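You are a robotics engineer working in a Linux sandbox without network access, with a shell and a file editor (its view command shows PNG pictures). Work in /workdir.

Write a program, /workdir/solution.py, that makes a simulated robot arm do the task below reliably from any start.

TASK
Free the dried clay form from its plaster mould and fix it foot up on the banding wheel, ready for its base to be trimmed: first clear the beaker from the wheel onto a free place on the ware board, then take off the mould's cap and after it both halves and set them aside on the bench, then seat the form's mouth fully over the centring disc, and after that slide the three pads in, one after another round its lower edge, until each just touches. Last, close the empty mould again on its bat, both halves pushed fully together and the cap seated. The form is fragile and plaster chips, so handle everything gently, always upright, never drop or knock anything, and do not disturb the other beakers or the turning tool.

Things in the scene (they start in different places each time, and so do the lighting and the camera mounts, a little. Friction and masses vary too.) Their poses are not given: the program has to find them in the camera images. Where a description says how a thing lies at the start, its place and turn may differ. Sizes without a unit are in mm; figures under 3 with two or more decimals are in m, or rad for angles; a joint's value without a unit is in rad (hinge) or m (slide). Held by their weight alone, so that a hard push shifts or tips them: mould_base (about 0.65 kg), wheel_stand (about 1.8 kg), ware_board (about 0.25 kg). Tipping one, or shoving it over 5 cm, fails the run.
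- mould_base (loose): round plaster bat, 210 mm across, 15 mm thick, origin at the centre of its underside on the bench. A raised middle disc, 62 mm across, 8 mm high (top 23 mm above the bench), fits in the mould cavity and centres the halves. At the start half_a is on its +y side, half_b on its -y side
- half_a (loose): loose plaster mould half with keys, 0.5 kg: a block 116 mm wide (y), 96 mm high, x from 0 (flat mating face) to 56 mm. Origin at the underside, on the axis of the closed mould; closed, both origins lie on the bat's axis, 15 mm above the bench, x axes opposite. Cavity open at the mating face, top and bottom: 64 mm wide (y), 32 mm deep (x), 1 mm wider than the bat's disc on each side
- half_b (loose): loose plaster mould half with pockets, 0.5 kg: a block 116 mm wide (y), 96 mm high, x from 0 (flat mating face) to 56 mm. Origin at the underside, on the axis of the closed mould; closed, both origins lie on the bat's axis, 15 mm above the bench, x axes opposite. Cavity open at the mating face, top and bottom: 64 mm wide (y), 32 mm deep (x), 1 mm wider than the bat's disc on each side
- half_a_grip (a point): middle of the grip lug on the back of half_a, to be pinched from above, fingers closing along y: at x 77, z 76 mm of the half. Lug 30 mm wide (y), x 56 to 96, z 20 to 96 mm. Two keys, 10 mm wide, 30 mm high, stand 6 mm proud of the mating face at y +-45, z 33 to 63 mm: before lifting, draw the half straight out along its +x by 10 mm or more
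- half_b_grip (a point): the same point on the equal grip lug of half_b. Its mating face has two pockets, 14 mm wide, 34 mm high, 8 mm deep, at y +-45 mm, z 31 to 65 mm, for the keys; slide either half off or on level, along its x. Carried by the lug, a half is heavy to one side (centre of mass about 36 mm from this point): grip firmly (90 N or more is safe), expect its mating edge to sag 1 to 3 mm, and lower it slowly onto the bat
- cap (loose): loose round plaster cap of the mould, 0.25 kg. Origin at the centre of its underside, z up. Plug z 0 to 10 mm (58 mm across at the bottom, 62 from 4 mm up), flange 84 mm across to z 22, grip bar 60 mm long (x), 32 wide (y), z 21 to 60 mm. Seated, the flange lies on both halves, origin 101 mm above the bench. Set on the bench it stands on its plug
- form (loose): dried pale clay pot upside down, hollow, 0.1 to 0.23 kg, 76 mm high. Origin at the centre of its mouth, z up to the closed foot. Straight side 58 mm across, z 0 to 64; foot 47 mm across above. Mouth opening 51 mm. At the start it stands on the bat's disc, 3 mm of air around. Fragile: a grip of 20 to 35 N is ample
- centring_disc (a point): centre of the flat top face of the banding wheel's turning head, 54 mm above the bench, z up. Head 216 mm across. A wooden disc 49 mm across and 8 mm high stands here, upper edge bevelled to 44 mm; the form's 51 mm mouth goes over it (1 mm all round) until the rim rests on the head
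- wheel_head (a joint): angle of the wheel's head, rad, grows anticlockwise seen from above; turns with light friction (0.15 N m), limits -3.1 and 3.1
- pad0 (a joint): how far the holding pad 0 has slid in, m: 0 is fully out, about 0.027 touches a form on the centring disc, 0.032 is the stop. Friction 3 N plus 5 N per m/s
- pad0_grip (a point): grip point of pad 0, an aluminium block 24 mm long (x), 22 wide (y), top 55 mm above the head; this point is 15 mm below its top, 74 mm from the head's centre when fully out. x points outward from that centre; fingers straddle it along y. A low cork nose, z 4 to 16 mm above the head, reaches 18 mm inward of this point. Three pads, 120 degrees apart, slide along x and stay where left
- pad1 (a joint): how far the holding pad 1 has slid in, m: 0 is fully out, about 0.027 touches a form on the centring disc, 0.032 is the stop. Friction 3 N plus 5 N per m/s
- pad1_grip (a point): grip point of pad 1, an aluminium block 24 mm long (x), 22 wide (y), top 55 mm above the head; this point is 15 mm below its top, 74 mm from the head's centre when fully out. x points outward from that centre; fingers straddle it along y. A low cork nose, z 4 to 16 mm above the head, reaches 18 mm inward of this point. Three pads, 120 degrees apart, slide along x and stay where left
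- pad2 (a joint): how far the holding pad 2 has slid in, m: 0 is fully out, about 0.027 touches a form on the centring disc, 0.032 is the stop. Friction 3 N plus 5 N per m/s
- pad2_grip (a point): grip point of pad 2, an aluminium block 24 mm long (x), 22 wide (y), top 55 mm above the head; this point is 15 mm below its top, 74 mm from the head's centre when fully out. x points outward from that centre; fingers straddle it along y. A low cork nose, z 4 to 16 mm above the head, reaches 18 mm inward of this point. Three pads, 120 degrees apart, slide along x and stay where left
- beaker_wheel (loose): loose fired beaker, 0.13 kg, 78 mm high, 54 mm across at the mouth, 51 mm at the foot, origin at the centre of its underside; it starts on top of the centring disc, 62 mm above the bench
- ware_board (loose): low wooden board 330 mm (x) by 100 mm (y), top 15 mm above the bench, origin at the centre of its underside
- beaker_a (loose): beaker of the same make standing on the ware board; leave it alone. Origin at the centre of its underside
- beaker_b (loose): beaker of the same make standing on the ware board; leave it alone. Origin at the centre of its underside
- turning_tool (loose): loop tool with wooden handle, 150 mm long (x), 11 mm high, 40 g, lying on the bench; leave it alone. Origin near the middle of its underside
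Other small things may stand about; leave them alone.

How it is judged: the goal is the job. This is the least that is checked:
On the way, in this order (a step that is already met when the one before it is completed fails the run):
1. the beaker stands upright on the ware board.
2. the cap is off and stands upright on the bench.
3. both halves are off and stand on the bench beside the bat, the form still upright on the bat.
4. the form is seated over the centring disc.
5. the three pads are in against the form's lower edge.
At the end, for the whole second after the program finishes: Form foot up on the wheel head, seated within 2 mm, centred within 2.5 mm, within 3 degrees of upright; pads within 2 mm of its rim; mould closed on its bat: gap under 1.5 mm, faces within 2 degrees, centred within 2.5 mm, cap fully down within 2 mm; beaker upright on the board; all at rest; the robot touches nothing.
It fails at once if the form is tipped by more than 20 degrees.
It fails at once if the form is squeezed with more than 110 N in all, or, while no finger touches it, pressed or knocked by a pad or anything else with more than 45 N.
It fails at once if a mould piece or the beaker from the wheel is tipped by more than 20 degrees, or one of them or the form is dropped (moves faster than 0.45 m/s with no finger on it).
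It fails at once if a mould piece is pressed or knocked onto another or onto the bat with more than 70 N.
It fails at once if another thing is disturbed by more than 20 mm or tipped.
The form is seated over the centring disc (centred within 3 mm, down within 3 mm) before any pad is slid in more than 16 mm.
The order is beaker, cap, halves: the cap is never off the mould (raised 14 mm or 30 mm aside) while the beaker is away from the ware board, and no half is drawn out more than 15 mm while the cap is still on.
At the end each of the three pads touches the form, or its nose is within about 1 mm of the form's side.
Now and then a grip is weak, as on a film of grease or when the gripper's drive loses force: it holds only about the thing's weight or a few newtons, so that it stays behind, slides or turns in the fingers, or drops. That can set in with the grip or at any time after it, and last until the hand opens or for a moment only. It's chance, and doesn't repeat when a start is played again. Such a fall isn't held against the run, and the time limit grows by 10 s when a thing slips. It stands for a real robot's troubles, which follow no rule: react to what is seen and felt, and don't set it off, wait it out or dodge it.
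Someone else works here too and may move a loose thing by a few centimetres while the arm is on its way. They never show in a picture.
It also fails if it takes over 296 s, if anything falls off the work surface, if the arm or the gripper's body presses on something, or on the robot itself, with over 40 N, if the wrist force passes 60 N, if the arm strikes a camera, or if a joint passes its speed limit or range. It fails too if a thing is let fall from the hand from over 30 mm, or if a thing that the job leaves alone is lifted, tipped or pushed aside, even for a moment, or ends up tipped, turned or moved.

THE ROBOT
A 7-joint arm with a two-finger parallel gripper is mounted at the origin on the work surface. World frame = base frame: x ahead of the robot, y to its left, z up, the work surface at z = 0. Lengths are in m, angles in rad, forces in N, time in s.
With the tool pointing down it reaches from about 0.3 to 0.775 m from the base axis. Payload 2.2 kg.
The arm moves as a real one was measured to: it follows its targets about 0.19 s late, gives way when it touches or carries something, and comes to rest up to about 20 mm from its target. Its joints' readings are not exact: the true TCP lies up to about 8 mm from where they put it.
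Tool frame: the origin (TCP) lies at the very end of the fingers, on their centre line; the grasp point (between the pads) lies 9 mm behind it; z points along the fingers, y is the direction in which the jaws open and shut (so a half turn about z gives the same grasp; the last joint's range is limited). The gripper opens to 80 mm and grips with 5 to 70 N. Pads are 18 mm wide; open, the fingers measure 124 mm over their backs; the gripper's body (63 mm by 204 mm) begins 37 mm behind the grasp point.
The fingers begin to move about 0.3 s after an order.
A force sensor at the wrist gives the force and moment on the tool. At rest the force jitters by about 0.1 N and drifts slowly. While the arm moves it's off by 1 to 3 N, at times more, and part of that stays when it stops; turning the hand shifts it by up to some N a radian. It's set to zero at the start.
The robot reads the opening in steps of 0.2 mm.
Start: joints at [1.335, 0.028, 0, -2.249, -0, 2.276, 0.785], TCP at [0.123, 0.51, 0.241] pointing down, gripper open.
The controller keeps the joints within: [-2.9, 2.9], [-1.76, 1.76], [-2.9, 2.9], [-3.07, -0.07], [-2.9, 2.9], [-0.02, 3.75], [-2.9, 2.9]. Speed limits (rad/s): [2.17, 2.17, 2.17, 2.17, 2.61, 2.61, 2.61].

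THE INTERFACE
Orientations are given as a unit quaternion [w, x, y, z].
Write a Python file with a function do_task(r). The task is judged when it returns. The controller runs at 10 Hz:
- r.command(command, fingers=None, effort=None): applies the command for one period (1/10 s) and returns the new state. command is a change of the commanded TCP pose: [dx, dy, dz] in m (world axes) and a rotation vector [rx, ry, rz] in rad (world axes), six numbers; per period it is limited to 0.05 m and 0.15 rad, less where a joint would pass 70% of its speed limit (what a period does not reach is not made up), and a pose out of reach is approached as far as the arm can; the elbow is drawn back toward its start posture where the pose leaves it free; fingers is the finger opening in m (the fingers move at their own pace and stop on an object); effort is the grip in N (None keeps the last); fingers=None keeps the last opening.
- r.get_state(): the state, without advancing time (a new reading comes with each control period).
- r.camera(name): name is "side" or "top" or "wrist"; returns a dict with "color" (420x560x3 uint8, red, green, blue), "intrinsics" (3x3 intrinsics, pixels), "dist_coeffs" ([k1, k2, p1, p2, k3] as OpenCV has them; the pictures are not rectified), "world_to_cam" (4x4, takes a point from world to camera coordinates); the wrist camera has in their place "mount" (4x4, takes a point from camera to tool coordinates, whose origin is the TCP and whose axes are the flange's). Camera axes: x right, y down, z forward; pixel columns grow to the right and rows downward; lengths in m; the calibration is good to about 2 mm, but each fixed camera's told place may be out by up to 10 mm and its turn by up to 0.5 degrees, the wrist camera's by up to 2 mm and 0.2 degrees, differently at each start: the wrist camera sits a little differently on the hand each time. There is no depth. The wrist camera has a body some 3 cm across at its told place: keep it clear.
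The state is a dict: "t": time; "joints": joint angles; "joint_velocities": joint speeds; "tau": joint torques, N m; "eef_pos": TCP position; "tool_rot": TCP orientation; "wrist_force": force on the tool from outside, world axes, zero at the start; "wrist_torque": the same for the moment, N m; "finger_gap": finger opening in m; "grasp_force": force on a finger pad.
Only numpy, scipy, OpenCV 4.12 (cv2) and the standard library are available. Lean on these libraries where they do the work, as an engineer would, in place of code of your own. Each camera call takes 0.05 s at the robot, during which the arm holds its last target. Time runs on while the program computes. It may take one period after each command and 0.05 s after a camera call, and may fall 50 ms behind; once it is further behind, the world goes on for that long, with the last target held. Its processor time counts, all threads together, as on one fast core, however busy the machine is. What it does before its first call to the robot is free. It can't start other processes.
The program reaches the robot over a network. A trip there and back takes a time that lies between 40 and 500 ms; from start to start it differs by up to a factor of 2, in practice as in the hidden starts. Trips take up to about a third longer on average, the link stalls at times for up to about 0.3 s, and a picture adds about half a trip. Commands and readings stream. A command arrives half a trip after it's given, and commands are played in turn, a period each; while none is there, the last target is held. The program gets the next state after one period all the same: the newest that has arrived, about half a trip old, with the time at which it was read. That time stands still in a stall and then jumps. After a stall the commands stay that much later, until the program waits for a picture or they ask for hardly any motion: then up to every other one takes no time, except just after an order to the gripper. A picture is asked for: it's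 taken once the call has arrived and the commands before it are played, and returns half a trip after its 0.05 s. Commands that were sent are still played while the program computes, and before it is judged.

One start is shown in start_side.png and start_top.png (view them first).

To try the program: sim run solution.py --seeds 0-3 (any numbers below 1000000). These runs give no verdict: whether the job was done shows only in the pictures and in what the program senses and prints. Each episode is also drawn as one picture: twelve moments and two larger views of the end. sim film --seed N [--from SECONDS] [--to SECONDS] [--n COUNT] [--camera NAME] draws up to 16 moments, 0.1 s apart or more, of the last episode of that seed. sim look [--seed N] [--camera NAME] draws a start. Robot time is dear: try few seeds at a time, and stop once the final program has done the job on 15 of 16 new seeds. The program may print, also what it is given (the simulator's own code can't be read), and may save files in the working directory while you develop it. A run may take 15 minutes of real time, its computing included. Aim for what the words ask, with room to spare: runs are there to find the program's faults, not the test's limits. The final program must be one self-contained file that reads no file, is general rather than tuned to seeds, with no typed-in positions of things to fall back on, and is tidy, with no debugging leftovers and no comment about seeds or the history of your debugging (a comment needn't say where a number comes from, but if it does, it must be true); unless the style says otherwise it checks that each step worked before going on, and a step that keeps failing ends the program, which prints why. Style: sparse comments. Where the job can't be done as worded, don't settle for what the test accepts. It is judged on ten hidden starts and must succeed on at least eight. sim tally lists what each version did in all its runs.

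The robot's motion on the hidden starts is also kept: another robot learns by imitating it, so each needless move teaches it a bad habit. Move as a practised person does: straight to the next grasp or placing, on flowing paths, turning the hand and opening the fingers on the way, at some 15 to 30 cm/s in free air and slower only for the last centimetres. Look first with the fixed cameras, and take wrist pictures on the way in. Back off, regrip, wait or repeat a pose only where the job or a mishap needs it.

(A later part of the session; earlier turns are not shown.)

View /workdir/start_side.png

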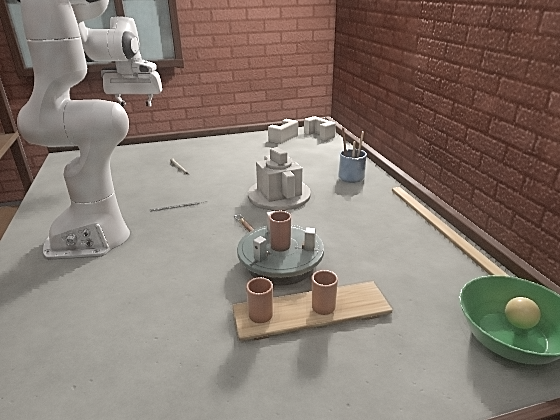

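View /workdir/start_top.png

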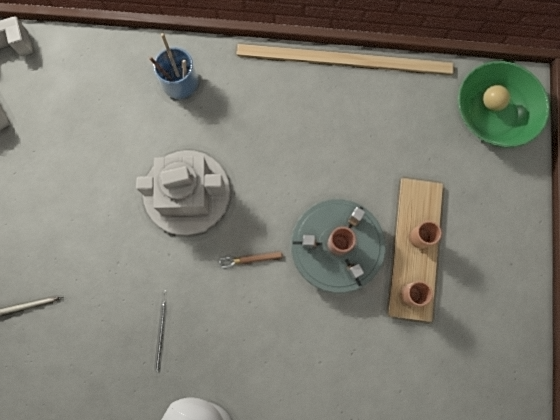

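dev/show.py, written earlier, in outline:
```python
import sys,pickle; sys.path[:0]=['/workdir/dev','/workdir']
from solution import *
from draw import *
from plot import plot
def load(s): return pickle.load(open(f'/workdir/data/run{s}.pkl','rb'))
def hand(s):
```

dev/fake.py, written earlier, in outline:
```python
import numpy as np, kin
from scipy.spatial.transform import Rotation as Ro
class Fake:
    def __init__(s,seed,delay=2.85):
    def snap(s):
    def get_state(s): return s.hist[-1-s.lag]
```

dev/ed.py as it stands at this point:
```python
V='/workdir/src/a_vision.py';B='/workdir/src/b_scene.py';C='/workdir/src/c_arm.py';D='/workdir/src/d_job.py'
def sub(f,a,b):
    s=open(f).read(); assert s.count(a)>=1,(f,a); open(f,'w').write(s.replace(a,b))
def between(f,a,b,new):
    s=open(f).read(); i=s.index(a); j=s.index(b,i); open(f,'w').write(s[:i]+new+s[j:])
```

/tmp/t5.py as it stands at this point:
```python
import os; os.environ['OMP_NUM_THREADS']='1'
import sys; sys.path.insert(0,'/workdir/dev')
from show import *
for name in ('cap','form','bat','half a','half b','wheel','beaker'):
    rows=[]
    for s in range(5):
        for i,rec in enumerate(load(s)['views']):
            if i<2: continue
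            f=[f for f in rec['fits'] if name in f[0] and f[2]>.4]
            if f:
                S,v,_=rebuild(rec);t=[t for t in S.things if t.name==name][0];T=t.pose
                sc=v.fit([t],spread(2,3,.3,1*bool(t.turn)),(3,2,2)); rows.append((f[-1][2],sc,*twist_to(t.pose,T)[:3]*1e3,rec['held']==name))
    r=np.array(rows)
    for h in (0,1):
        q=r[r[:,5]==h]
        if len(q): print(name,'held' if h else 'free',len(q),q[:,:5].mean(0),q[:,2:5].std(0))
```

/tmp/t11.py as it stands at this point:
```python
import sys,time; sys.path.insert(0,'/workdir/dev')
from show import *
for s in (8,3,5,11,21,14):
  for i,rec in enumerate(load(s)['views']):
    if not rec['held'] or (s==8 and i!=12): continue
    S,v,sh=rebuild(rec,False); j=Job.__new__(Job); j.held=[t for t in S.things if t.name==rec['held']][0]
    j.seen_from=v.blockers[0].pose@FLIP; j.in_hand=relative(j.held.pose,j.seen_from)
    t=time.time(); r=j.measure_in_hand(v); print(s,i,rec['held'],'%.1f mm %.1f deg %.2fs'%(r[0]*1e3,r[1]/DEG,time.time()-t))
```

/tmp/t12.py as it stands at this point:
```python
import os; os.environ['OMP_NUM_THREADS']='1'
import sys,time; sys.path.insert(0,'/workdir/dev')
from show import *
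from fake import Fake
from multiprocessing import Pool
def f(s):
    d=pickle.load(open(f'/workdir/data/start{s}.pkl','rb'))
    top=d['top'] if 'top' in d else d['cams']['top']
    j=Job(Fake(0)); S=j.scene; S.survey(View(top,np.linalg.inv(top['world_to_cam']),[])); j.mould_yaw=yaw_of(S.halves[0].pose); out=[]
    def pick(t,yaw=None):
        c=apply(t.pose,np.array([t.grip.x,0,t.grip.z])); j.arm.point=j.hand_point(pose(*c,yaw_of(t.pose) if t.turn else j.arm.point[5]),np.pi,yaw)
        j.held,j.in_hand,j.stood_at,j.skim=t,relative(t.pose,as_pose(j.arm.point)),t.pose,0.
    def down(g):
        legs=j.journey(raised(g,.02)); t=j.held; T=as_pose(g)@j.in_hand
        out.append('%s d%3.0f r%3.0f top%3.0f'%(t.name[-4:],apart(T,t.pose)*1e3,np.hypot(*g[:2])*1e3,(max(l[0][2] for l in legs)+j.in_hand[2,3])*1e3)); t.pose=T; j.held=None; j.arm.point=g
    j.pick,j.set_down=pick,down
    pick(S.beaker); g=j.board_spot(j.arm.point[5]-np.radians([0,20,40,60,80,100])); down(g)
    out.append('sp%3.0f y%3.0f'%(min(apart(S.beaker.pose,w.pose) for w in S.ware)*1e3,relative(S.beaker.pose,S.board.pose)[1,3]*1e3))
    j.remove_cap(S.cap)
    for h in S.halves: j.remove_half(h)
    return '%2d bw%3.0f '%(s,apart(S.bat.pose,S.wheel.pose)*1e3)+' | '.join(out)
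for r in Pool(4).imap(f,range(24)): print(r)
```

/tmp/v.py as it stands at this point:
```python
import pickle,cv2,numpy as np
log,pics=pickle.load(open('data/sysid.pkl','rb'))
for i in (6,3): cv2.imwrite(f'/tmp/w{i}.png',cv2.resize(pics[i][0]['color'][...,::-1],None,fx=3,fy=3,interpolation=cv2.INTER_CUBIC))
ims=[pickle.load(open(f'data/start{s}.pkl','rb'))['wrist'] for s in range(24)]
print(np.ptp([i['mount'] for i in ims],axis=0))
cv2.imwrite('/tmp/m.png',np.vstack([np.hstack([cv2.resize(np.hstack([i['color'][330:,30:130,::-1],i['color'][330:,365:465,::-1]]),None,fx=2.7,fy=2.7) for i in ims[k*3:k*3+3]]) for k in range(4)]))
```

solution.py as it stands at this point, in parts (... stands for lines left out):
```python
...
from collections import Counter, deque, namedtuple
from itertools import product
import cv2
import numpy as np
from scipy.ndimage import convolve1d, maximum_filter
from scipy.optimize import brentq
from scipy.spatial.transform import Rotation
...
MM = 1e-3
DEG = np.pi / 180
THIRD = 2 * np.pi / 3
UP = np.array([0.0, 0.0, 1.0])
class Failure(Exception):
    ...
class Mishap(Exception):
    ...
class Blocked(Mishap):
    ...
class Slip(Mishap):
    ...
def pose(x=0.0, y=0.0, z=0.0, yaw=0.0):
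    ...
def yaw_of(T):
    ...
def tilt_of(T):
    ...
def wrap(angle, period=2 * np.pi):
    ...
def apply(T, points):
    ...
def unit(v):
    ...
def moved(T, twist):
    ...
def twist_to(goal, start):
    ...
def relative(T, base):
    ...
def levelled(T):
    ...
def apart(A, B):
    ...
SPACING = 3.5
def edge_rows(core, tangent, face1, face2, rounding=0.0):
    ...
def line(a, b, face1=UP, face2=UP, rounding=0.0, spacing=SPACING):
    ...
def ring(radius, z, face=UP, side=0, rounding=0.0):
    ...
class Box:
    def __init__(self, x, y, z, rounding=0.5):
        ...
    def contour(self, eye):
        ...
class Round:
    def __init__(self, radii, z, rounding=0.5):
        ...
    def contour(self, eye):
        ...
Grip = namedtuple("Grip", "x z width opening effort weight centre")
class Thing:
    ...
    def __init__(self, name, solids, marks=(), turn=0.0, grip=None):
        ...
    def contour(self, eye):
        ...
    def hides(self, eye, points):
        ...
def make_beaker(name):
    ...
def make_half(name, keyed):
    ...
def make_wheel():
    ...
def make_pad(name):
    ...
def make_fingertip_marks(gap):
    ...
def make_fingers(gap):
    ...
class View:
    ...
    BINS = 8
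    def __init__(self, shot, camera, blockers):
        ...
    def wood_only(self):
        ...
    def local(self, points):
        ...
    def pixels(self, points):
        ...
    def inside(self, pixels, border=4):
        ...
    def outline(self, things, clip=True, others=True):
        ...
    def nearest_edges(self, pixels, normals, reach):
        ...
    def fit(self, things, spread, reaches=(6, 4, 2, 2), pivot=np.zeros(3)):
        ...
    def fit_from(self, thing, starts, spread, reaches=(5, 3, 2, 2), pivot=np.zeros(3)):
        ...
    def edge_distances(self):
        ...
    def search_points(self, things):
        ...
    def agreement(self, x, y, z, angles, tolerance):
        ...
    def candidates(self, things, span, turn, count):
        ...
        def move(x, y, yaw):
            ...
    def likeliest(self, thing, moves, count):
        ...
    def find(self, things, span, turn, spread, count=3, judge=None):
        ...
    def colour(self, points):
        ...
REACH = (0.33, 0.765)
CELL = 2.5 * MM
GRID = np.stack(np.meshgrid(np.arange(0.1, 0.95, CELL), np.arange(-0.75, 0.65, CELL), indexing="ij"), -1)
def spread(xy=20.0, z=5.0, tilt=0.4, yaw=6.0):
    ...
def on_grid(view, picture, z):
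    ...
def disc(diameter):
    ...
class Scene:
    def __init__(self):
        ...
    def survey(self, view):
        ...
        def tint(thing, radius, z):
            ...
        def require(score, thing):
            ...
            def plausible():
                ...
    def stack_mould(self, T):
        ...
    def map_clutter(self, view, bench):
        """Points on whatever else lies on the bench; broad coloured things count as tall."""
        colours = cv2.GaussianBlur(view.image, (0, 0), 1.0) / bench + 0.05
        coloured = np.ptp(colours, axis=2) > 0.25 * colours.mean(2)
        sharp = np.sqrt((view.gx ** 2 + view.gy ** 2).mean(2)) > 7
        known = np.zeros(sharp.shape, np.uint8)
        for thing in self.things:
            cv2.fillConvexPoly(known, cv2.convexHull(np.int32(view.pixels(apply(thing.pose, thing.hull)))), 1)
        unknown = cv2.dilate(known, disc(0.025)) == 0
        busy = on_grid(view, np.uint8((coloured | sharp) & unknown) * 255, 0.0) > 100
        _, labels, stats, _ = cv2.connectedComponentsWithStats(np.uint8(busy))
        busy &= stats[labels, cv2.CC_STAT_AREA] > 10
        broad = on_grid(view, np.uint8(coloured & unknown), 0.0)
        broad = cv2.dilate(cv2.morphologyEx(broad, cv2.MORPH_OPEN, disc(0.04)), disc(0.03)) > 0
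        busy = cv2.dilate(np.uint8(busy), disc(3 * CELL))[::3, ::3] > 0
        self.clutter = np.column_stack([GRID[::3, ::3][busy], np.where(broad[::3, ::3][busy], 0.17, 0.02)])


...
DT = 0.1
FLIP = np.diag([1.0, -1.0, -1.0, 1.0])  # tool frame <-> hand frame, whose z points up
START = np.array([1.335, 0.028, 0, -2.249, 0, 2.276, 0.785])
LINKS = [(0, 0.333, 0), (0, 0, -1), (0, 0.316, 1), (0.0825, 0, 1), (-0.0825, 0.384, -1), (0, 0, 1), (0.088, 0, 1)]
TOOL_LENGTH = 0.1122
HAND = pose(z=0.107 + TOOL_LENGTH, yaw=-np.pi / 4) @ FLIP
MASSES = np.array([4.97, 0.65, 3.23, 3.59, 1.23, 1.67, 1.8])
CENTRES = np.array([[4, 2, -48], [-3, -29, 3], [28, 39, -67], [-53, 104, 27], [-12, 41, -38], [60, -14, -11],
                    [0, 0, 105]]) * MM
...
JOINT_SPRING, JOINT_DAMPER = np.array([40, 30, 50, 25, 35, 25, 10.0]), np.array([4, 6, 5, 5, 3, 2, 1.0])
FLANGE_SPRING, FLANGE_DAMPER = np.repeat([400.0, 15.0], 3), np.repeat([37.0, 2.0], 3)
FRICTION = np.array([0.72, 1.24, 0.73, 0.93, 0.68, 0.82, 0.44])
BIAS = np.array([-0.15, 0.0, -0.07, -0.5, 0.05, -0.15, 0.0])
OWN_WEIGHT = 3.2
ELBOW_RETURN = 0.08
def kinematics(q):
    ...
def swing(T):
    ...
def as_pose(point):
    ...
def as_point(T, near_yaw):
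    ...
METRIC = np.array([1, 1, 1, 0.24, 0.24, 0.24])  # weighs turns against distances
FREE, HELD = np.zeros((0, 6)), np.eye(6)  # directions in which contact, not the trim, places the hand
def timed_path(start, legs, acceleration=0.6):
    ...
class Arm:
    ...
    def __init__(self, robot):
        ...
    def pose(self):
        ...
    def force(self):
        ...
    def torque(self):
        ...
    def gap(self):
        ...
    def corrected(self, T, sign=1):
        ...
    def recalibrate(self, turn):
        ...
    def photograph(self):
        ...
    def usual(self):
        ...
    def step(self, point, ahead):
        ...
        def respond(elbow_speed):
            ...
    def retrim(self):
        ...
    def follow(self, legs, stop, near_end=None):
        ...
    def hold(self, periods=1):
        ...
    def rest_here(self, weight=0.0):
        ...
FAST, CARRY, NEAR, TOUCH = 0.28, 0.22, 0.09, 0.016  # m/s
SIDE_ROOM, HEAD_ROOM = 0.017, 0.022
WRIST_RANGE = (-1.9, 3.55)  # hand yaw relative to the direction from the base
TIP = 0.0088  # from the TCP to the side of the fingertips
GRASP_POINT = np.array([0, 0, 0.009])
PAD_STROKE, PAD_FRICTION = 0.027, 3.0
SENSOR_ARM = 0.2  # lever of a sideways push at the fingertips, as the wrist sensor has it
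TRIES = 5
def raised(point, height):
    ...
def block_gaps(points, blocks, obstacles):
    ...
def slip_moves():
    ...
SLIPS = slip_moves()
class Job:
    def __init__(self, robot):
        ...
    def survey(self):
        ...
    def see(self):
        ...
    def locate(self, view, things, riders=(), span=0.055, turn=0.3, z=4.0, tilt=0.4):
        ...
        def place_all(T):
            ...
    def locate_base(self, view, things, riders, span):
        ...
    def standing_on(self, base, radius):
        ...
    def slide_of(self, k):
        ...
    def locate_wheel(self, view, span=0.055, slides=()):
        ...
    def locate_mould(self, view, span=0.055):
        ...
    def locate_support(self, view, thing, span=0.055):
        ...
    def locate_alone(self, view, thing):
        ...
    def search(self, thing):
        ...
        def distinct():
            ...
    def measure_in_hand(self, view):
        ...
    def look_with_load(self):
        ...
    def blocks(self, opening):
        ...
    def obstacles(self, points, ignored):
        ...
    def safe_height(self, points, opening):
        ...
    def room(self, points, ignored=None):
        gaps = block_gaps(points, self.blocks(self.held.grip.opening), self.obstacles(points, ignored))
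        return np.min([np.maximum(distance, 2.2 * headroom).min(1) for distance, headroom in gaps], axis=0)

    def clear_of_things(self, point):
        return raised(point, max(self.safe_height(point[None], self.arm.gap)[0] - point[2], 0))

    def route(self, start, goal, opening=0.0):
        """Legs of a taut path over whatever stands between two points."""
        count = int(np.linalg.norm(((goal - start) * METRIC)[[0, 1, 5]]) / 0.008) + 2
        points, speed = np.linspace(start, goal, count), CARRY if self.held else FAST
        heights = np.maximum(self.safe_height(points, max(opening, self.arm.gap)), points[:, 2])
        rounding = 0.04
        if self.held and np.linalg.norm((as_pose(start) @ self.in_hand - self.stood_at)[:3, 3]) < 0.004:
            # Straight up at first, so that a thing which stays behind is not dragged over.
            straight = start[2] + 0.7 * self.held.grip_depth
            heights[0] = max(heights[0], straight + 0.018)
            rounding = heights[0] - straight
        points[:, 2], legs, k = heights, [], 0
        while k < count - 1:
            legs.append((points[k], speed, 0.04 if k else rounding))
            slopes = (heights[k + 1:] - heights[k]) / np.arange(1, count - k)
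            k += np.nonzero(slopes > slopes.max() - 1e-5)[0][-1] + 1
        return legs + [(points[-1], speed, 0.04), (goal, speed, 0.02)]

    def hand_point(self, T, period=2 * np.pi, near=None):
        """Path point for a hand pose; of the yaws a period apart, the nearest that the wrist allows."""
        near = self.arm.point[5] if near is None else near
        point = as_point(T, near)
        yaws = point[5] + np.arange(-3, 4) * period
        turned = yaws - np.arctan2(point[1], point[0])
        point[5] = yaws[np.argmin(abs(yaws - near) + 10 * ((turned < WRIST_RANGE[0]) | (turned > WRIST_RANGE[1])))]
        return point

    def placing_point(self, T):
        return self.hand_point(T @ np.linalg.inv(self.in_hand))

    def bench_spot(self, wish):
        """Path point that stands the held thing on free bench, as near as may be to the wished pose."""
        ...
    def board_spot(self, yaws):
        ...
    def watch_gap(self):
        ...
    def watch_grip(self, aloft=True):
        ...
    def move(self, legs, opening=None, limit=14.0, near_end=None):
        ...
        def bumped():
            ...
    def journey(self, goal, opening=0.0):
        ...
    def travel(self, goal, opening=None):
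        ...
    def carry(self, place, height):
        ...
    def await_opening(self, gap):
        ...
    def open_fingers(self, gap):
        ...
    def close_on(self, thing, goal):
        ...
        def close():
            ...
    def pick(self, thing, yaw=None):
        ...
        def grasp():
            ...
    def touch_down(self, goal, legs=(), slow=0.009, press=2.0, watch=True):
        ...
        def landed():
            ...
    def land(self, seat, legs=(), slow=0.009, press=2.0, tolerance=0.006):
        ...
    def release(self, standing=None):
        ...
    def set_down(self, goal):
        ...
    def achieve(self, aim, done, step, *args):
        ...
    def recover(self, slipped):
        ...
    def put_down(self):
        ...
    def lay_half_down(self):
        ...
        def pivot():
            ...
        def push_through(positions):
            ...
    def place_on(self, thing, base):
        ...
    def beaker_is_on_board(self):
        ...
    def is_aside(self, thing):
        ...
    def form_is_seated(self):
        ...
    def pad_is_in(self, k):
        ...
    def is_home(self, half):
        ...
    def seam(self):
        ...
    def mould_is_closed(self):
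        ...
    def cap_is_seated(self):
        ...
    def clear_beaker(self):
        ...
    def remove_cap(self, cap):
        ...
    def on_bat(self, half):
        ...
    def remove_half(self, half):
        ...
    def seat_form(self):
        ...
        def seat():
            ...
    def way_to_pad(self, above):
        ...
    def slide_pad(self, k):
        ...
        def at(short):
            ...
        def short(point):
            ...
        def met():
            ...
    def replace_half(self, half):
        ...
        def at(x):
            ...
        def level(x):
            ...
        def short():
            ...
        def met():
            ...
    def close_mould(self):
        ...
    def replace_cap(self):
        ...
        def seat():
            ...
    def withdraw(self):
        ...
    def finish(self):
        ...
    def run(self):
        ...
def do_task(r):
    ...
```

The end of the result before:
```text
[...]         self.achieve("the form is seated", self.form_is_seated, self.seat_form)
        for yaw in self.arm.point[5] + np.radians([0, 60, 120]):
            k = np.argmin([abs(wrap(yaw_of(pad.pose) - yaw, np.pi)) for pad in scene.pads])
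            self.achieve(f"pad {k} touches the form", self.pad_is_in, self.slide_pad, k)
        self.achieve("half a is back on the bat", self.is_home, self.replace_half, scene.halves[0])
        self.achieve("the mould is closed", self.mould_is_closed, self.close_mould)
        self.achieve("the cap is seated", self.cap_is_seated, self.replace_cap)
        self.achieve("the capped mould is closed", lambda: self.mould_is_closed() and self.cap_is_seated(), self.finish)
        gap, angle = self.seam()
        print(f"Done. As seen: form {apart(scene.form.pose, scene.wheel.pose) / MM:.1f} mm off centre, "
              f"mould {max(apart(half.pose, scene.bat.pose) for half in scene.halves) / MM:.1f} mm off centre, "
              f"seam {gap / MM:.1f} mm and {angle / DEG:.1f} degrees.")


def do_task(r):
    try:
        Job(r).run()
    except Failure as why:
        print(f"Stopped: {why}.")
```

```bash
cd /workdir && cat > dev/plan.py <<'E'
import os; os.environ['OMP_NUM_THREADS']='1'
import sys,time; sys.path.insert(0,'/workdir/dev')
from show import *
from fake import Fake
from multiprocessing import Pool
def f(s):
    top=pickle.load(open(f'/workdir/data/start{s}.pkl','rb')); top=top['top'] if 'top' in top else top['cams']['top']
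    j=Job(Fake(0)); S=j.scene; V=View(top,np.linalg.inv(top['world_to_cam']),[]); S.survey(V); j.mould_yaw=yaw_of(S.halves[0].pose); out=[]
    im=cv2.resize(V.image[:,:,::-1],None,fx=1.5,fy=1.5); px=lambda P:np.int32(V.pixels(P*[1,1,0])*1.5)
    for p in px(S.clutter): cv2.circle(im,tuple(p),1,(0,0,255),-1)
    t0=[0]
    def pick(t,yaw=None):
        c=apply(t.pose,np.array([t.grip.x,0,t.grip.z])); j.arm.point=j.hand_point(pose(*c,yaw_of(t.pose) if t.turn else j.arm.point[5]),np.pi,yaw)
        j.held,j.in_hand,j.stood_at,j.skim=t,relative(t.pose,as_pose(j.arm.point)),t.pose,0.; t0[0]=time.time()
    def down(g,legs=None):
        legs=legs or j.journey(raised(g,.02)); t=j.held; T=as_pose(g)@j.in_hand; dt=time.time()-t0[0]; P=timed_path(j.arm.point,legs)
        cv2.polylines(im,[px(P[:,:3])],False,(255,0,0),1)
        for so in t.solids: cv2.polylines(im,[cv2.convexHull(px(apply(T,so.edges[:,:3])))],True,(0,255,0),1)
        out.append('%s d%3.0f r%3.0f top%3.0f %.1fs c%.2f'%(t.name[-4:],apart(T,t.pose)*1e3,np.hypot(*g[:2])*1e3,(P[:,2].max()+j.in_hand[2,3])*1e3,len(P)/10,dt)); t.pose=T; j.held=None; j.arm.point=g
    j.pick,j.set_down=pick,down
    pick(S.beaker); g=j.board_spot(j.arm.point[5]-np.radians([0,20,40,60,80,100])); down(g); out=[]
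    j.remove_cap(S.cap)
    for h in S.halves: j.remove_half(h)
    S.form.pose=S.wheel.pose@pose(z=.054)
    for k,h in enumerate(S.halves):
        pick(h,j.mould_yaw); T=pose(*apply(S.bat.pose,.015*UP),j.mould_yaw+k*np.pi); g=j.placing_point(T@pose(.036)); legs=j.journey(j.clear_of_things(raised(g,.02))); down(j.placing_point(T),legs)
    cv2.putText(im,str(s),(5,120),0,1,(0,255,255),2)
    return '%2d bw%3.0f '%(s,apart(S.bat.pose,S.wheel.pose)*1e3)+' | '.join(out),im[90:,:640]
R=Pool(4).map(f,[int(a) for a in sys.argv[1:]] or range(24))
for r in R: print(r[0])
sheet([r[1] for r in R[:9]],3,'/tmp/m.png')
E
python3 dev/plan.py 2 10 17 20 22 23 7 8 21
```

View /tmp/m.png

```text
 2 bw322 cap d199 r455 top135 2.6s c0.00 | lf a d126 r626 top 25 1.7s c0.00 | lf b d286 r451 top 64 2.7s c0.01 | lf a d126 r548 top 37 1.6s c0.00 | lf b d286 r489 top 74 2.4s c0.00
10 bw266 cap d197 r526 top135 2.5s c0.00 | lf a d136 r697 top 25 1.8s c0.00 | lf b d202 r412 top109 3.1s c0.01 | lf a d136 r633 top 37 1.6s c0.00 | lf b d202 r585 top132 2.6s c0.00
17 bw251 cap d215 r393 top135 2.4s c0.00 | lf a d136 r587 top 25 1.8s c0.00 | lf b d221 r713 top 94 3.0s c0.01 | lf a d136 r539 top 37 1.6s c0.00 | lf b d221 r519 top 74 2.1s c0.00
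20 bw281 cap d212 r449 top135 2.4s c0.00 | lf a d136 r644 top 25 1.8s c0.00 | lf b d418 r440 top120 3.5s c0.02 | lf a d136 r601 top 37 1.6s c0.00 | lf b d418 r588 top150 3.3s c0.00
22 bw324 cap d206 r408 top135 2.8s c0.00 | lf a d136 r608 top 25 1.8s c0.00 | lf b d299 r450 top 64 2.9s c0.01 | lf a d136 r563 top 37 1.6s c0.00 | lf b d299 r553 top 74 2.7s c0.00
23 bw378 cap d197 r551 top135 2.6s c0.00 | lf a d134 r710 top 25 1.8s c0.00 | lf b d187 r412 top 98 2.8s c0.01 | lf a d134 r654 top 37 1.6s c0.00 | lf b d187 r599 top 43 2.1s c0.00
 7 bw459 cap d196 r514 top135 2.6s c0.00 | lf a d136 r682 top 25 1.8s c0.00 | lf b d232 r530 top 32 2.4s c0.01 | lf a d136 r603 top 37 1.6s c0.00 | lf b d232 r538 top 42 2.1s c0.00
 8 bw296 cap d212 r367 top135 2.5s c0.00 | lf a d136 r561 top 25 1.8s c0.00 | lf b d217 r720 top 32 2.4s c0.01 | lf a d136 r520 top 37 1.6s c0.00 | lf b d217 r519 top 42 2.1s c0.00
21 bw300 cap d199 r567 top135 2.5s c0.00 | lf a d134 r715 top 25 1.8s c0.00 | lf b d189 r420 top 32 2.3s c0.01 | lf a d134 r667 top 37 1.6s c0.00 | lf b d189 r609 top 43 2.0s c0.00
```

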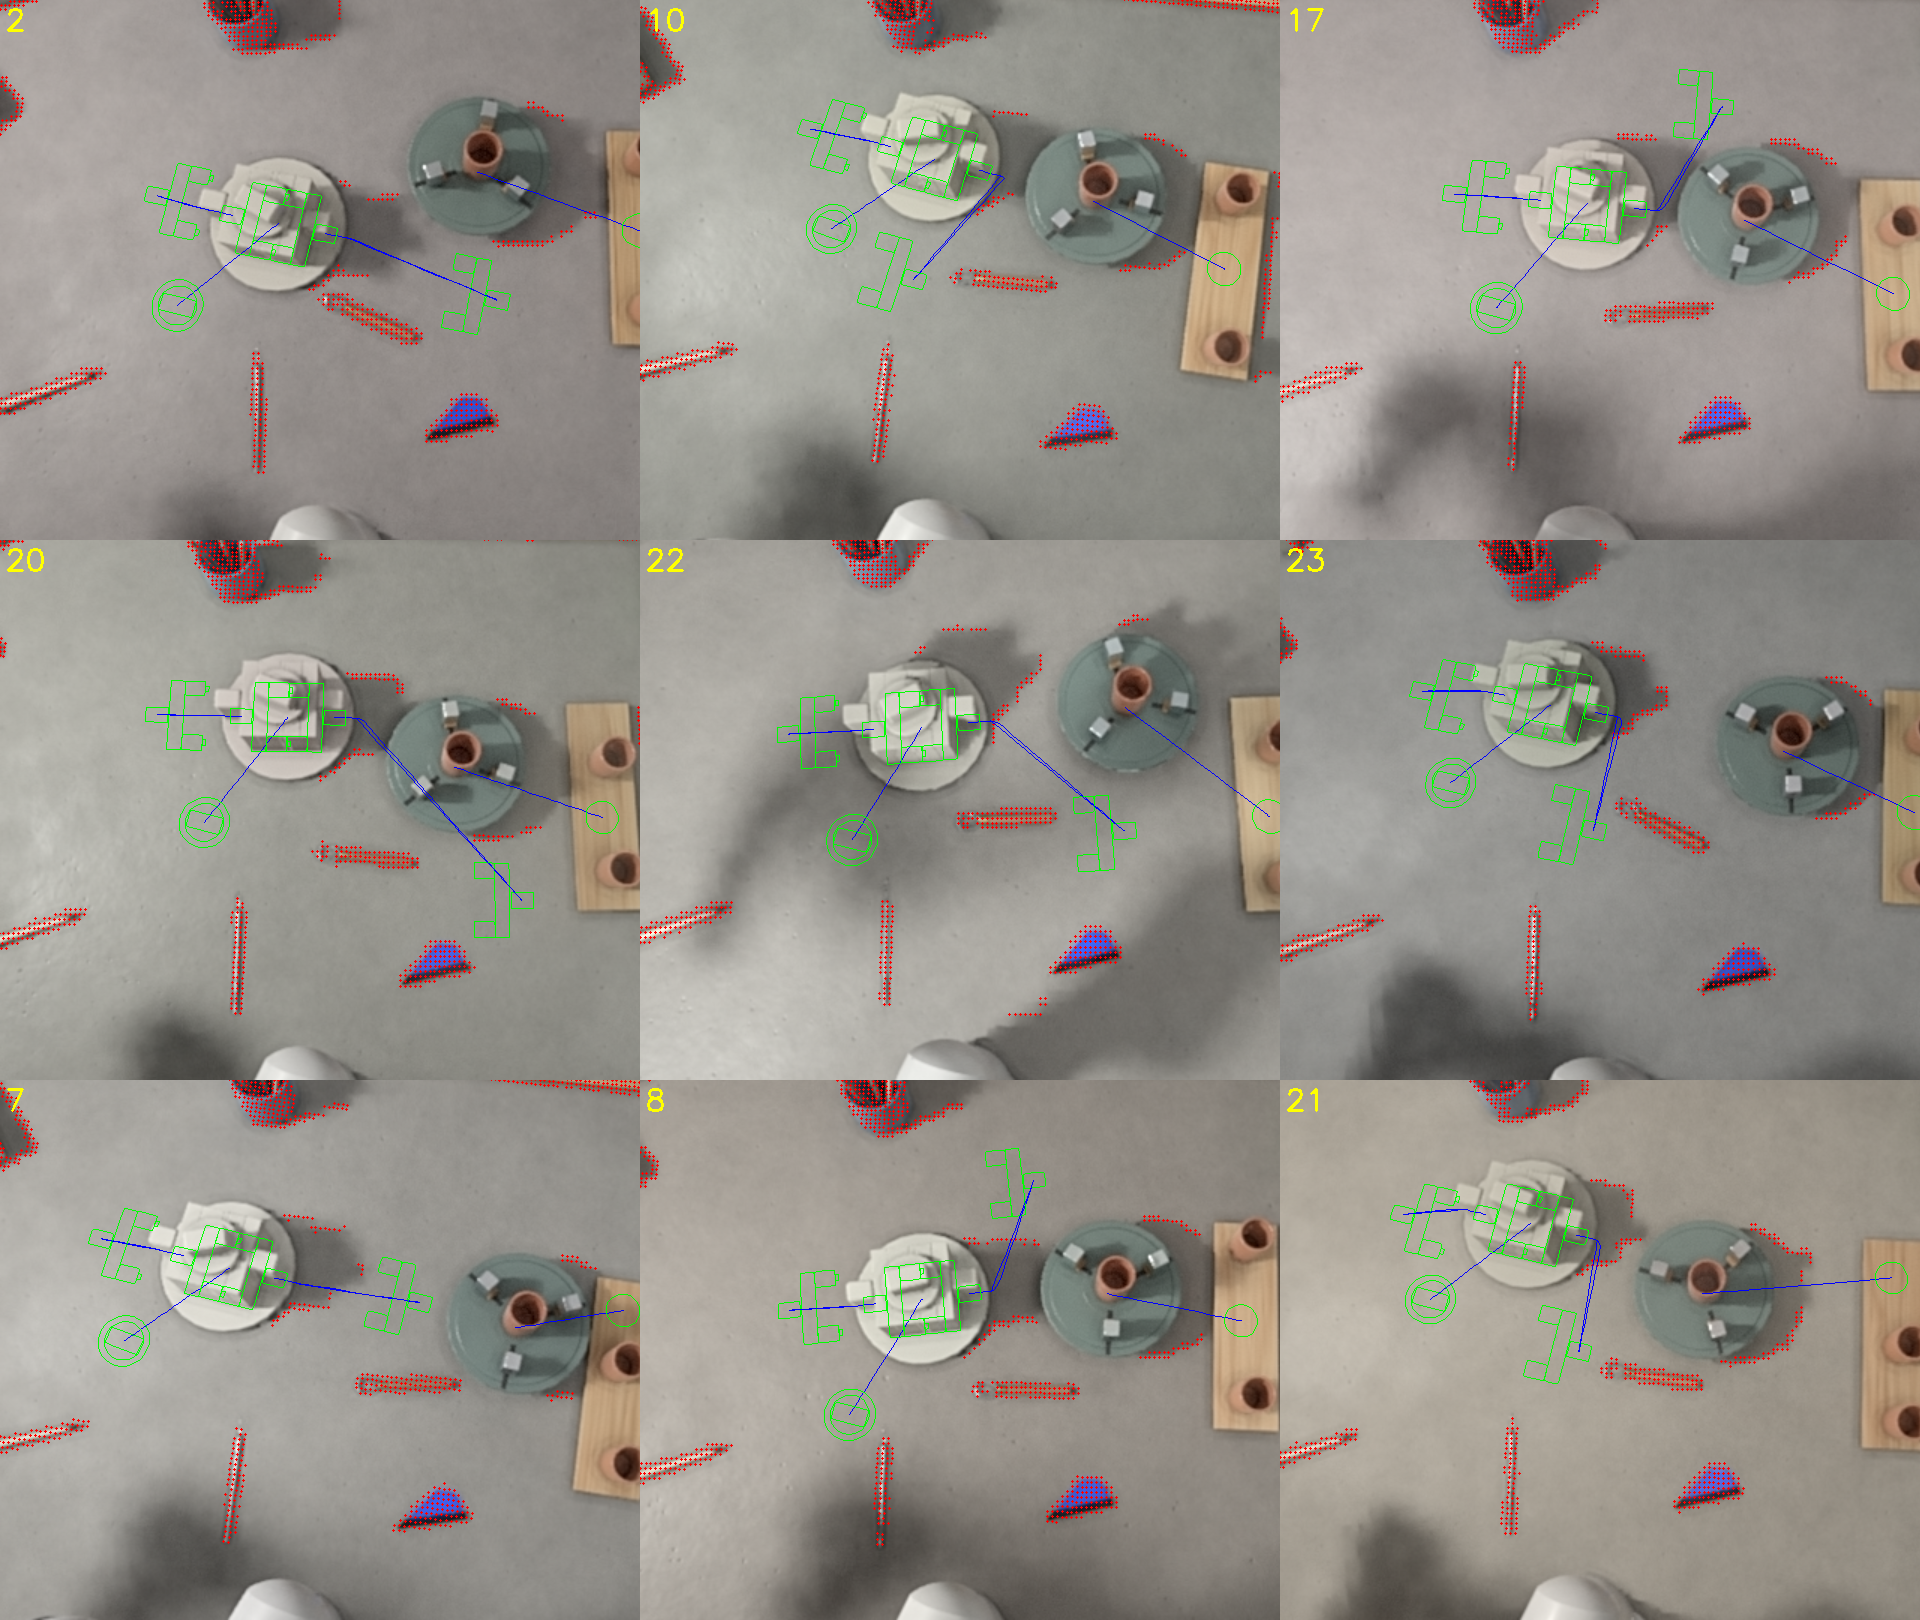

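```bash
cd /workdir && python3 - <<'E'
import sys; sys.path.insert(0,'dev')
from ed import *
sub(B,'''        sharp = np.sqrt((view.gx ** 2 + view.gy ** 2).mean(2)) > 7
''','''        grey = cv2.cvtColor(view.image, cv2.COLOR_RGB2GRAY)
        thin = cv2.absdiff(grey, cv2.medianBlur(grey, 11)) > 12
        sharp = np.sqrt((view.gx ** 2 + view.gy ** 2).mean(2)) > np.where(thin, 4, 15)  # not the edges of shadows
''')
between(D,"    def route(","    def hand_point(",'''    def route(self, start, goal, opening=0.0):
        """Legs of a taut path over whatever stands between two points; with a half, it may swerve to stay low."""
        count = int(np.linalg.norm(((goal - start) * METRIC)[[0, 1, 5]]) / 0.008) + 2
        share, speed = np.linspace(0, 1, count), CARRY if self.held else FAST
        bow, paths = np.outer(np.sin(np.pi * share), np.r_[unit(np.cross(UP, (goal - start)[:3])), 0, 0, 0]), []
        for swerve in (0, 0.015, -0.015, 0.035, -0.035) if self.held in self.scene.halves else (0,):
            points = np.linspace(start, goal, count) + swerve * bow
            points[:, 2] = np.maximum(self.safe_height(points, max(opening, self.arm.gap)), points[:, 2])
            paths.append((points[:, 2].max() + 0.6 * abs(swerve), swerve, points))
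        _, swerve, points = min(paths, key=lambda path: path[0])
        heights, rounding = points[:, 2], 0.04
        if self.held and np.linalg.norm((as_pose(start) @ self.in_hand - self.stood_at)[:3, 3]) < 0.004:
            # Straight up at first, so that a thing which stays behind is not dragged over.
            straight = start[2] + 0.7 * self.held.grip_depth
            heights[0] = max(heights[0], straight + 0.018)
            rounding = heights[0] - straight
        corners = [0]
        while (k := corners[-1]) < count - 1:
            slopes = (heights[k + 1:] - heights[k]) / np.arange(1, count - k)
            corners.append(k + np.nonzero(slopes > slopes.max() - 1e-5)[0][-1] + 1)
        points[:, 2] = np.interp(range(count), corners, heights[corners])
        if swerve:
            corners = sorted({*corners, *(k for k in range(count // 6, count, count // 3 + 1)
                                          if np.abs(np.subtract(corners, k)).min() > 2)})
        return [(points[k], speed, 0.04 if k else rounding) for k in corners] + [(goal, speed, 0.02)]

''')
E
cat src/a_vision.py src/b_scene.py src/c_arm.py src/d_job.py > solution.py; python3 dev/plan.py 2 10 17 20 22 23 7 8 21 0 1 3 4 5 6 9 11 12 13 14 15 16 18 19
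```

View /tmp/m.png

```text
 2 bw322 cap d199 r455 top135 2.6s c0.00 | lf a d126 r626 top 25 1.7s c0.01 | lf b d286 r451 top 32 2.6s c0.01 | lf a d126 r548 top 37 1.6s c0.00 | lf b d286 r489 top 42 2.3s c0.01
10 bw266 cap d197 r526 top135 2.5s c0.00 | lf a d136 r697 top 25 1.8s c0.01 | lf b d198 r409 top 32 2.6s c0.01 | lf a d136 r633 top 37 1.6s c0.00 | lf b d198 r585 top 43 2.2s c0.01
17 bw251 cap d215 r393 top135 2.4s c0.00 | lf a d136 r587 top 25 1.8s c0.01 | lf b d195 r703 top 44 2.6s c0.01 | lf a d136 r539 top 37 1.6s c0.00 | lf b d195 r519 top 54 2.0s c0.00
20 bw281 cap d212 r449 top135 2.4s c0.00 | lf a d136 r644 top 25 1.8s c0.01 | lf b d199 r398 top109 3.1s c0.01 | lf a d136 r601 top 37 1.6s c0.00 | lf b d199 r588 top 43 2.2s c0.01
22 bw324 cap d206 r408 top135 2.8s c0.00 | lf a d136 r608 top 25 1.8s c0.01 | lf b d160 r677 top 32 2.1s c0.01 | lf a d136 r563 top 37 1.6s c0.00 | lf b d160 r553 top 42 1.8s c0.00
23 bw378 cap d197 r551 top135 2.6s c0.00 | lf a d134 r710 top 25 1.8s c0.01 | lf b d181 r697 top 32 2.2s c0.01 | lf a d134 r654 top 37 1.6s c0.00 | lf b d181 r599 top 42 2.0s c0.00
 7 bw459 cap d196 r514 top135 2.6s c0.00 | lf a d136 r682 top 25 1.8s c0.01 | lf b d148 r517 top 32 2.0s c0.01 | lf a d136 r603 top 37 1.6s c0.00 | lf b d148 r538 top 42 1.7s c0.00
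 8 bw296 cap d208 r383 top135 2.5s c0.00 | lf a d136 r561 top 25 1.8s c0.01 | lf b d174 r681 top 32 2.2s c0.01 | lf a d136 r520 top 37 1.6s c0.00 | lf b d174 r519 top 43 1.9s c0.00
21 bw300 cap d199 r567 top135 2.5s c0.00 | lf a d134 r715 top 25 1.8s c0.01 | lf b d164 r689 top 32 2.1s c0.01 | lf a d134 r667 top 37 1.6s c0.00 | lf b d164 r609 top 42 1.8s c0.00
 0 bw334 cap d188 r469 top135 2.5s c0.00 | lf a d126 r650 top 25 1.7s c0.01 | lf b d162 r624 top 25 2.1s c0.01 | lf a d126 r579 top 37 1.6s c0.00 | lf b d162 r530 top 37 1.8s c0.00
 1 bw457 cap d206 r470 top135 2.6s c0.00 | lf a d126 r654 top 25 1.7s c0.01 | lf b d126 r636 top 25 1.7s c0.01 | lf a d126 r623 top 37 1.6s c0.00 | lf b d126 r611 top 37 1.6s c0.00
 3 bw348 cap d206 r375 top135 2.6s c0.00 | lf a d136 r575 top 25 1.8s c0.01 | lf b d186 r643 top 32 2.3s c0.01 | lf a d136 r517 top 37 1.6s c0.00 | lf b d186 r491 top 42 2.0s c0.00
 4 bw319 cap d181 r468 top135 2.6s c0.00 | lf a d126 r636 top 25 1.7s c0.01 | lf b d225 r332 top 32 2.5s c0.01 | lf a d126 r560 top 37 1.6s c0.00 | lf b d225 r504 top 42 2.1s c0.00
 5 bw322 cap d204 r462 top135 2.4s c0.00 | lf a d136 r658 top 25 1.8s c0.01 | lf b d173 r637 top 32 2.2s c0.01 | lf a d136 r585 top 37 1.6s c0.00 | lf b d173 r530 top 42 1.9s c0.00
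 6 bw363 cap d207 r426 top135 2.5s c0.00 | lf a d136 r626 top 25 1.8s c0.01 | lf b d136 r542 top 25 1.8s c0.01 | lf a d136 r567 top 37 1.6s c0.00 | lf b d136 r534 top 37 1.6s c0.00
 9 bw297 cap d207 r443 top135 2.8s c0.00 | lf a d136 r642 top 25 1.8s c0.01 | lf b d150 r684 top 25 1.9s c0.01 | lf a d136 r600 top 37 1.6s c0.00 | lf b d150 r593 top 37 1.7s c0.00
11 bw328 cap d196 r391 top135 2.4s c0.00 | lf a d126 r579 top 25 1.7s c0.01 | lf b d195 r627 top 32 2.4s c0.01 | lf a d126 r502 top 37 1.6s c0.00 | lf b d195 r449 top 43 2.0s c0.00
12 bw386 cap d196 r546 top135 2.5s c0.00 | lf a d136 r712 top 25 1.8s c0.01 | lf b d136 r536 top 25 1.8s c0.01 | lf a d136 r632 top 37 1.6s c0.00 | lf b d136 r563 top 37 1.6s c0.00
13 bw311 cap d203 r511 top135 2.5s c0.00 | lf a d136 r692 top 25 1.8s c0.01 | lf b d159 r667 top 25 2.0s c0.01 | lf a d136 r627 top 37 1.6s c0.00 | lf b d159 r579 top 37 1.8s c0.00
14 bw321 cap d206 r455 top135 2.6s c0.00 | lf a d129 r629 top 25 1.8s c0.01 | lf b d145 r668 top 25 1.9s c0.01 | lf a d129 r608 top 37 1.6s c0.00 | lf b d145 r595 top 37 1.7s c0.00
15 bw319 cap d183 r554 top135 2.6s c0.00 | lf a d135 r718 top 25 1.8s c0.01 | lf b d170 r469 top 32 2.2s c0.01 | lf a d135 r650 top 37 1.6s c0.00 | lf b d170 r593 top 42 1.9s c0.00
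16 bw343 cap d206 r416 top135 2.4s c0.00 | lf a d136 r599 top 25 1.8s c0.01 | lf b d176 r646 top 25 2.2s c0.01 | lf a d136 r537 top 37 1.6s c0.00 | lf b d176 r502 top 38 1.9s c0.00
18 bw369 cap d197 r520 top135 2.6s c0.00 | lf a d126 r692 top 25 1.7s c0.01 | lf b d134 r562 top 32 2.2s c0.01 | lf a d126 r615 top 37 1.6s c0.00 | lf b d134 r554 top 42 1.7s c0.00
19 bw357 cap d197 r501 top135 2.6s c0.00 | lf a d126 r675 top 25 1.7s c0.01 | lf b d126 r528 top 25 1.7s c0.01 | lf a d126 r603 top 37 1.6s c0.00 | lf b d126 r550 top 37 1.6s c0.00
```

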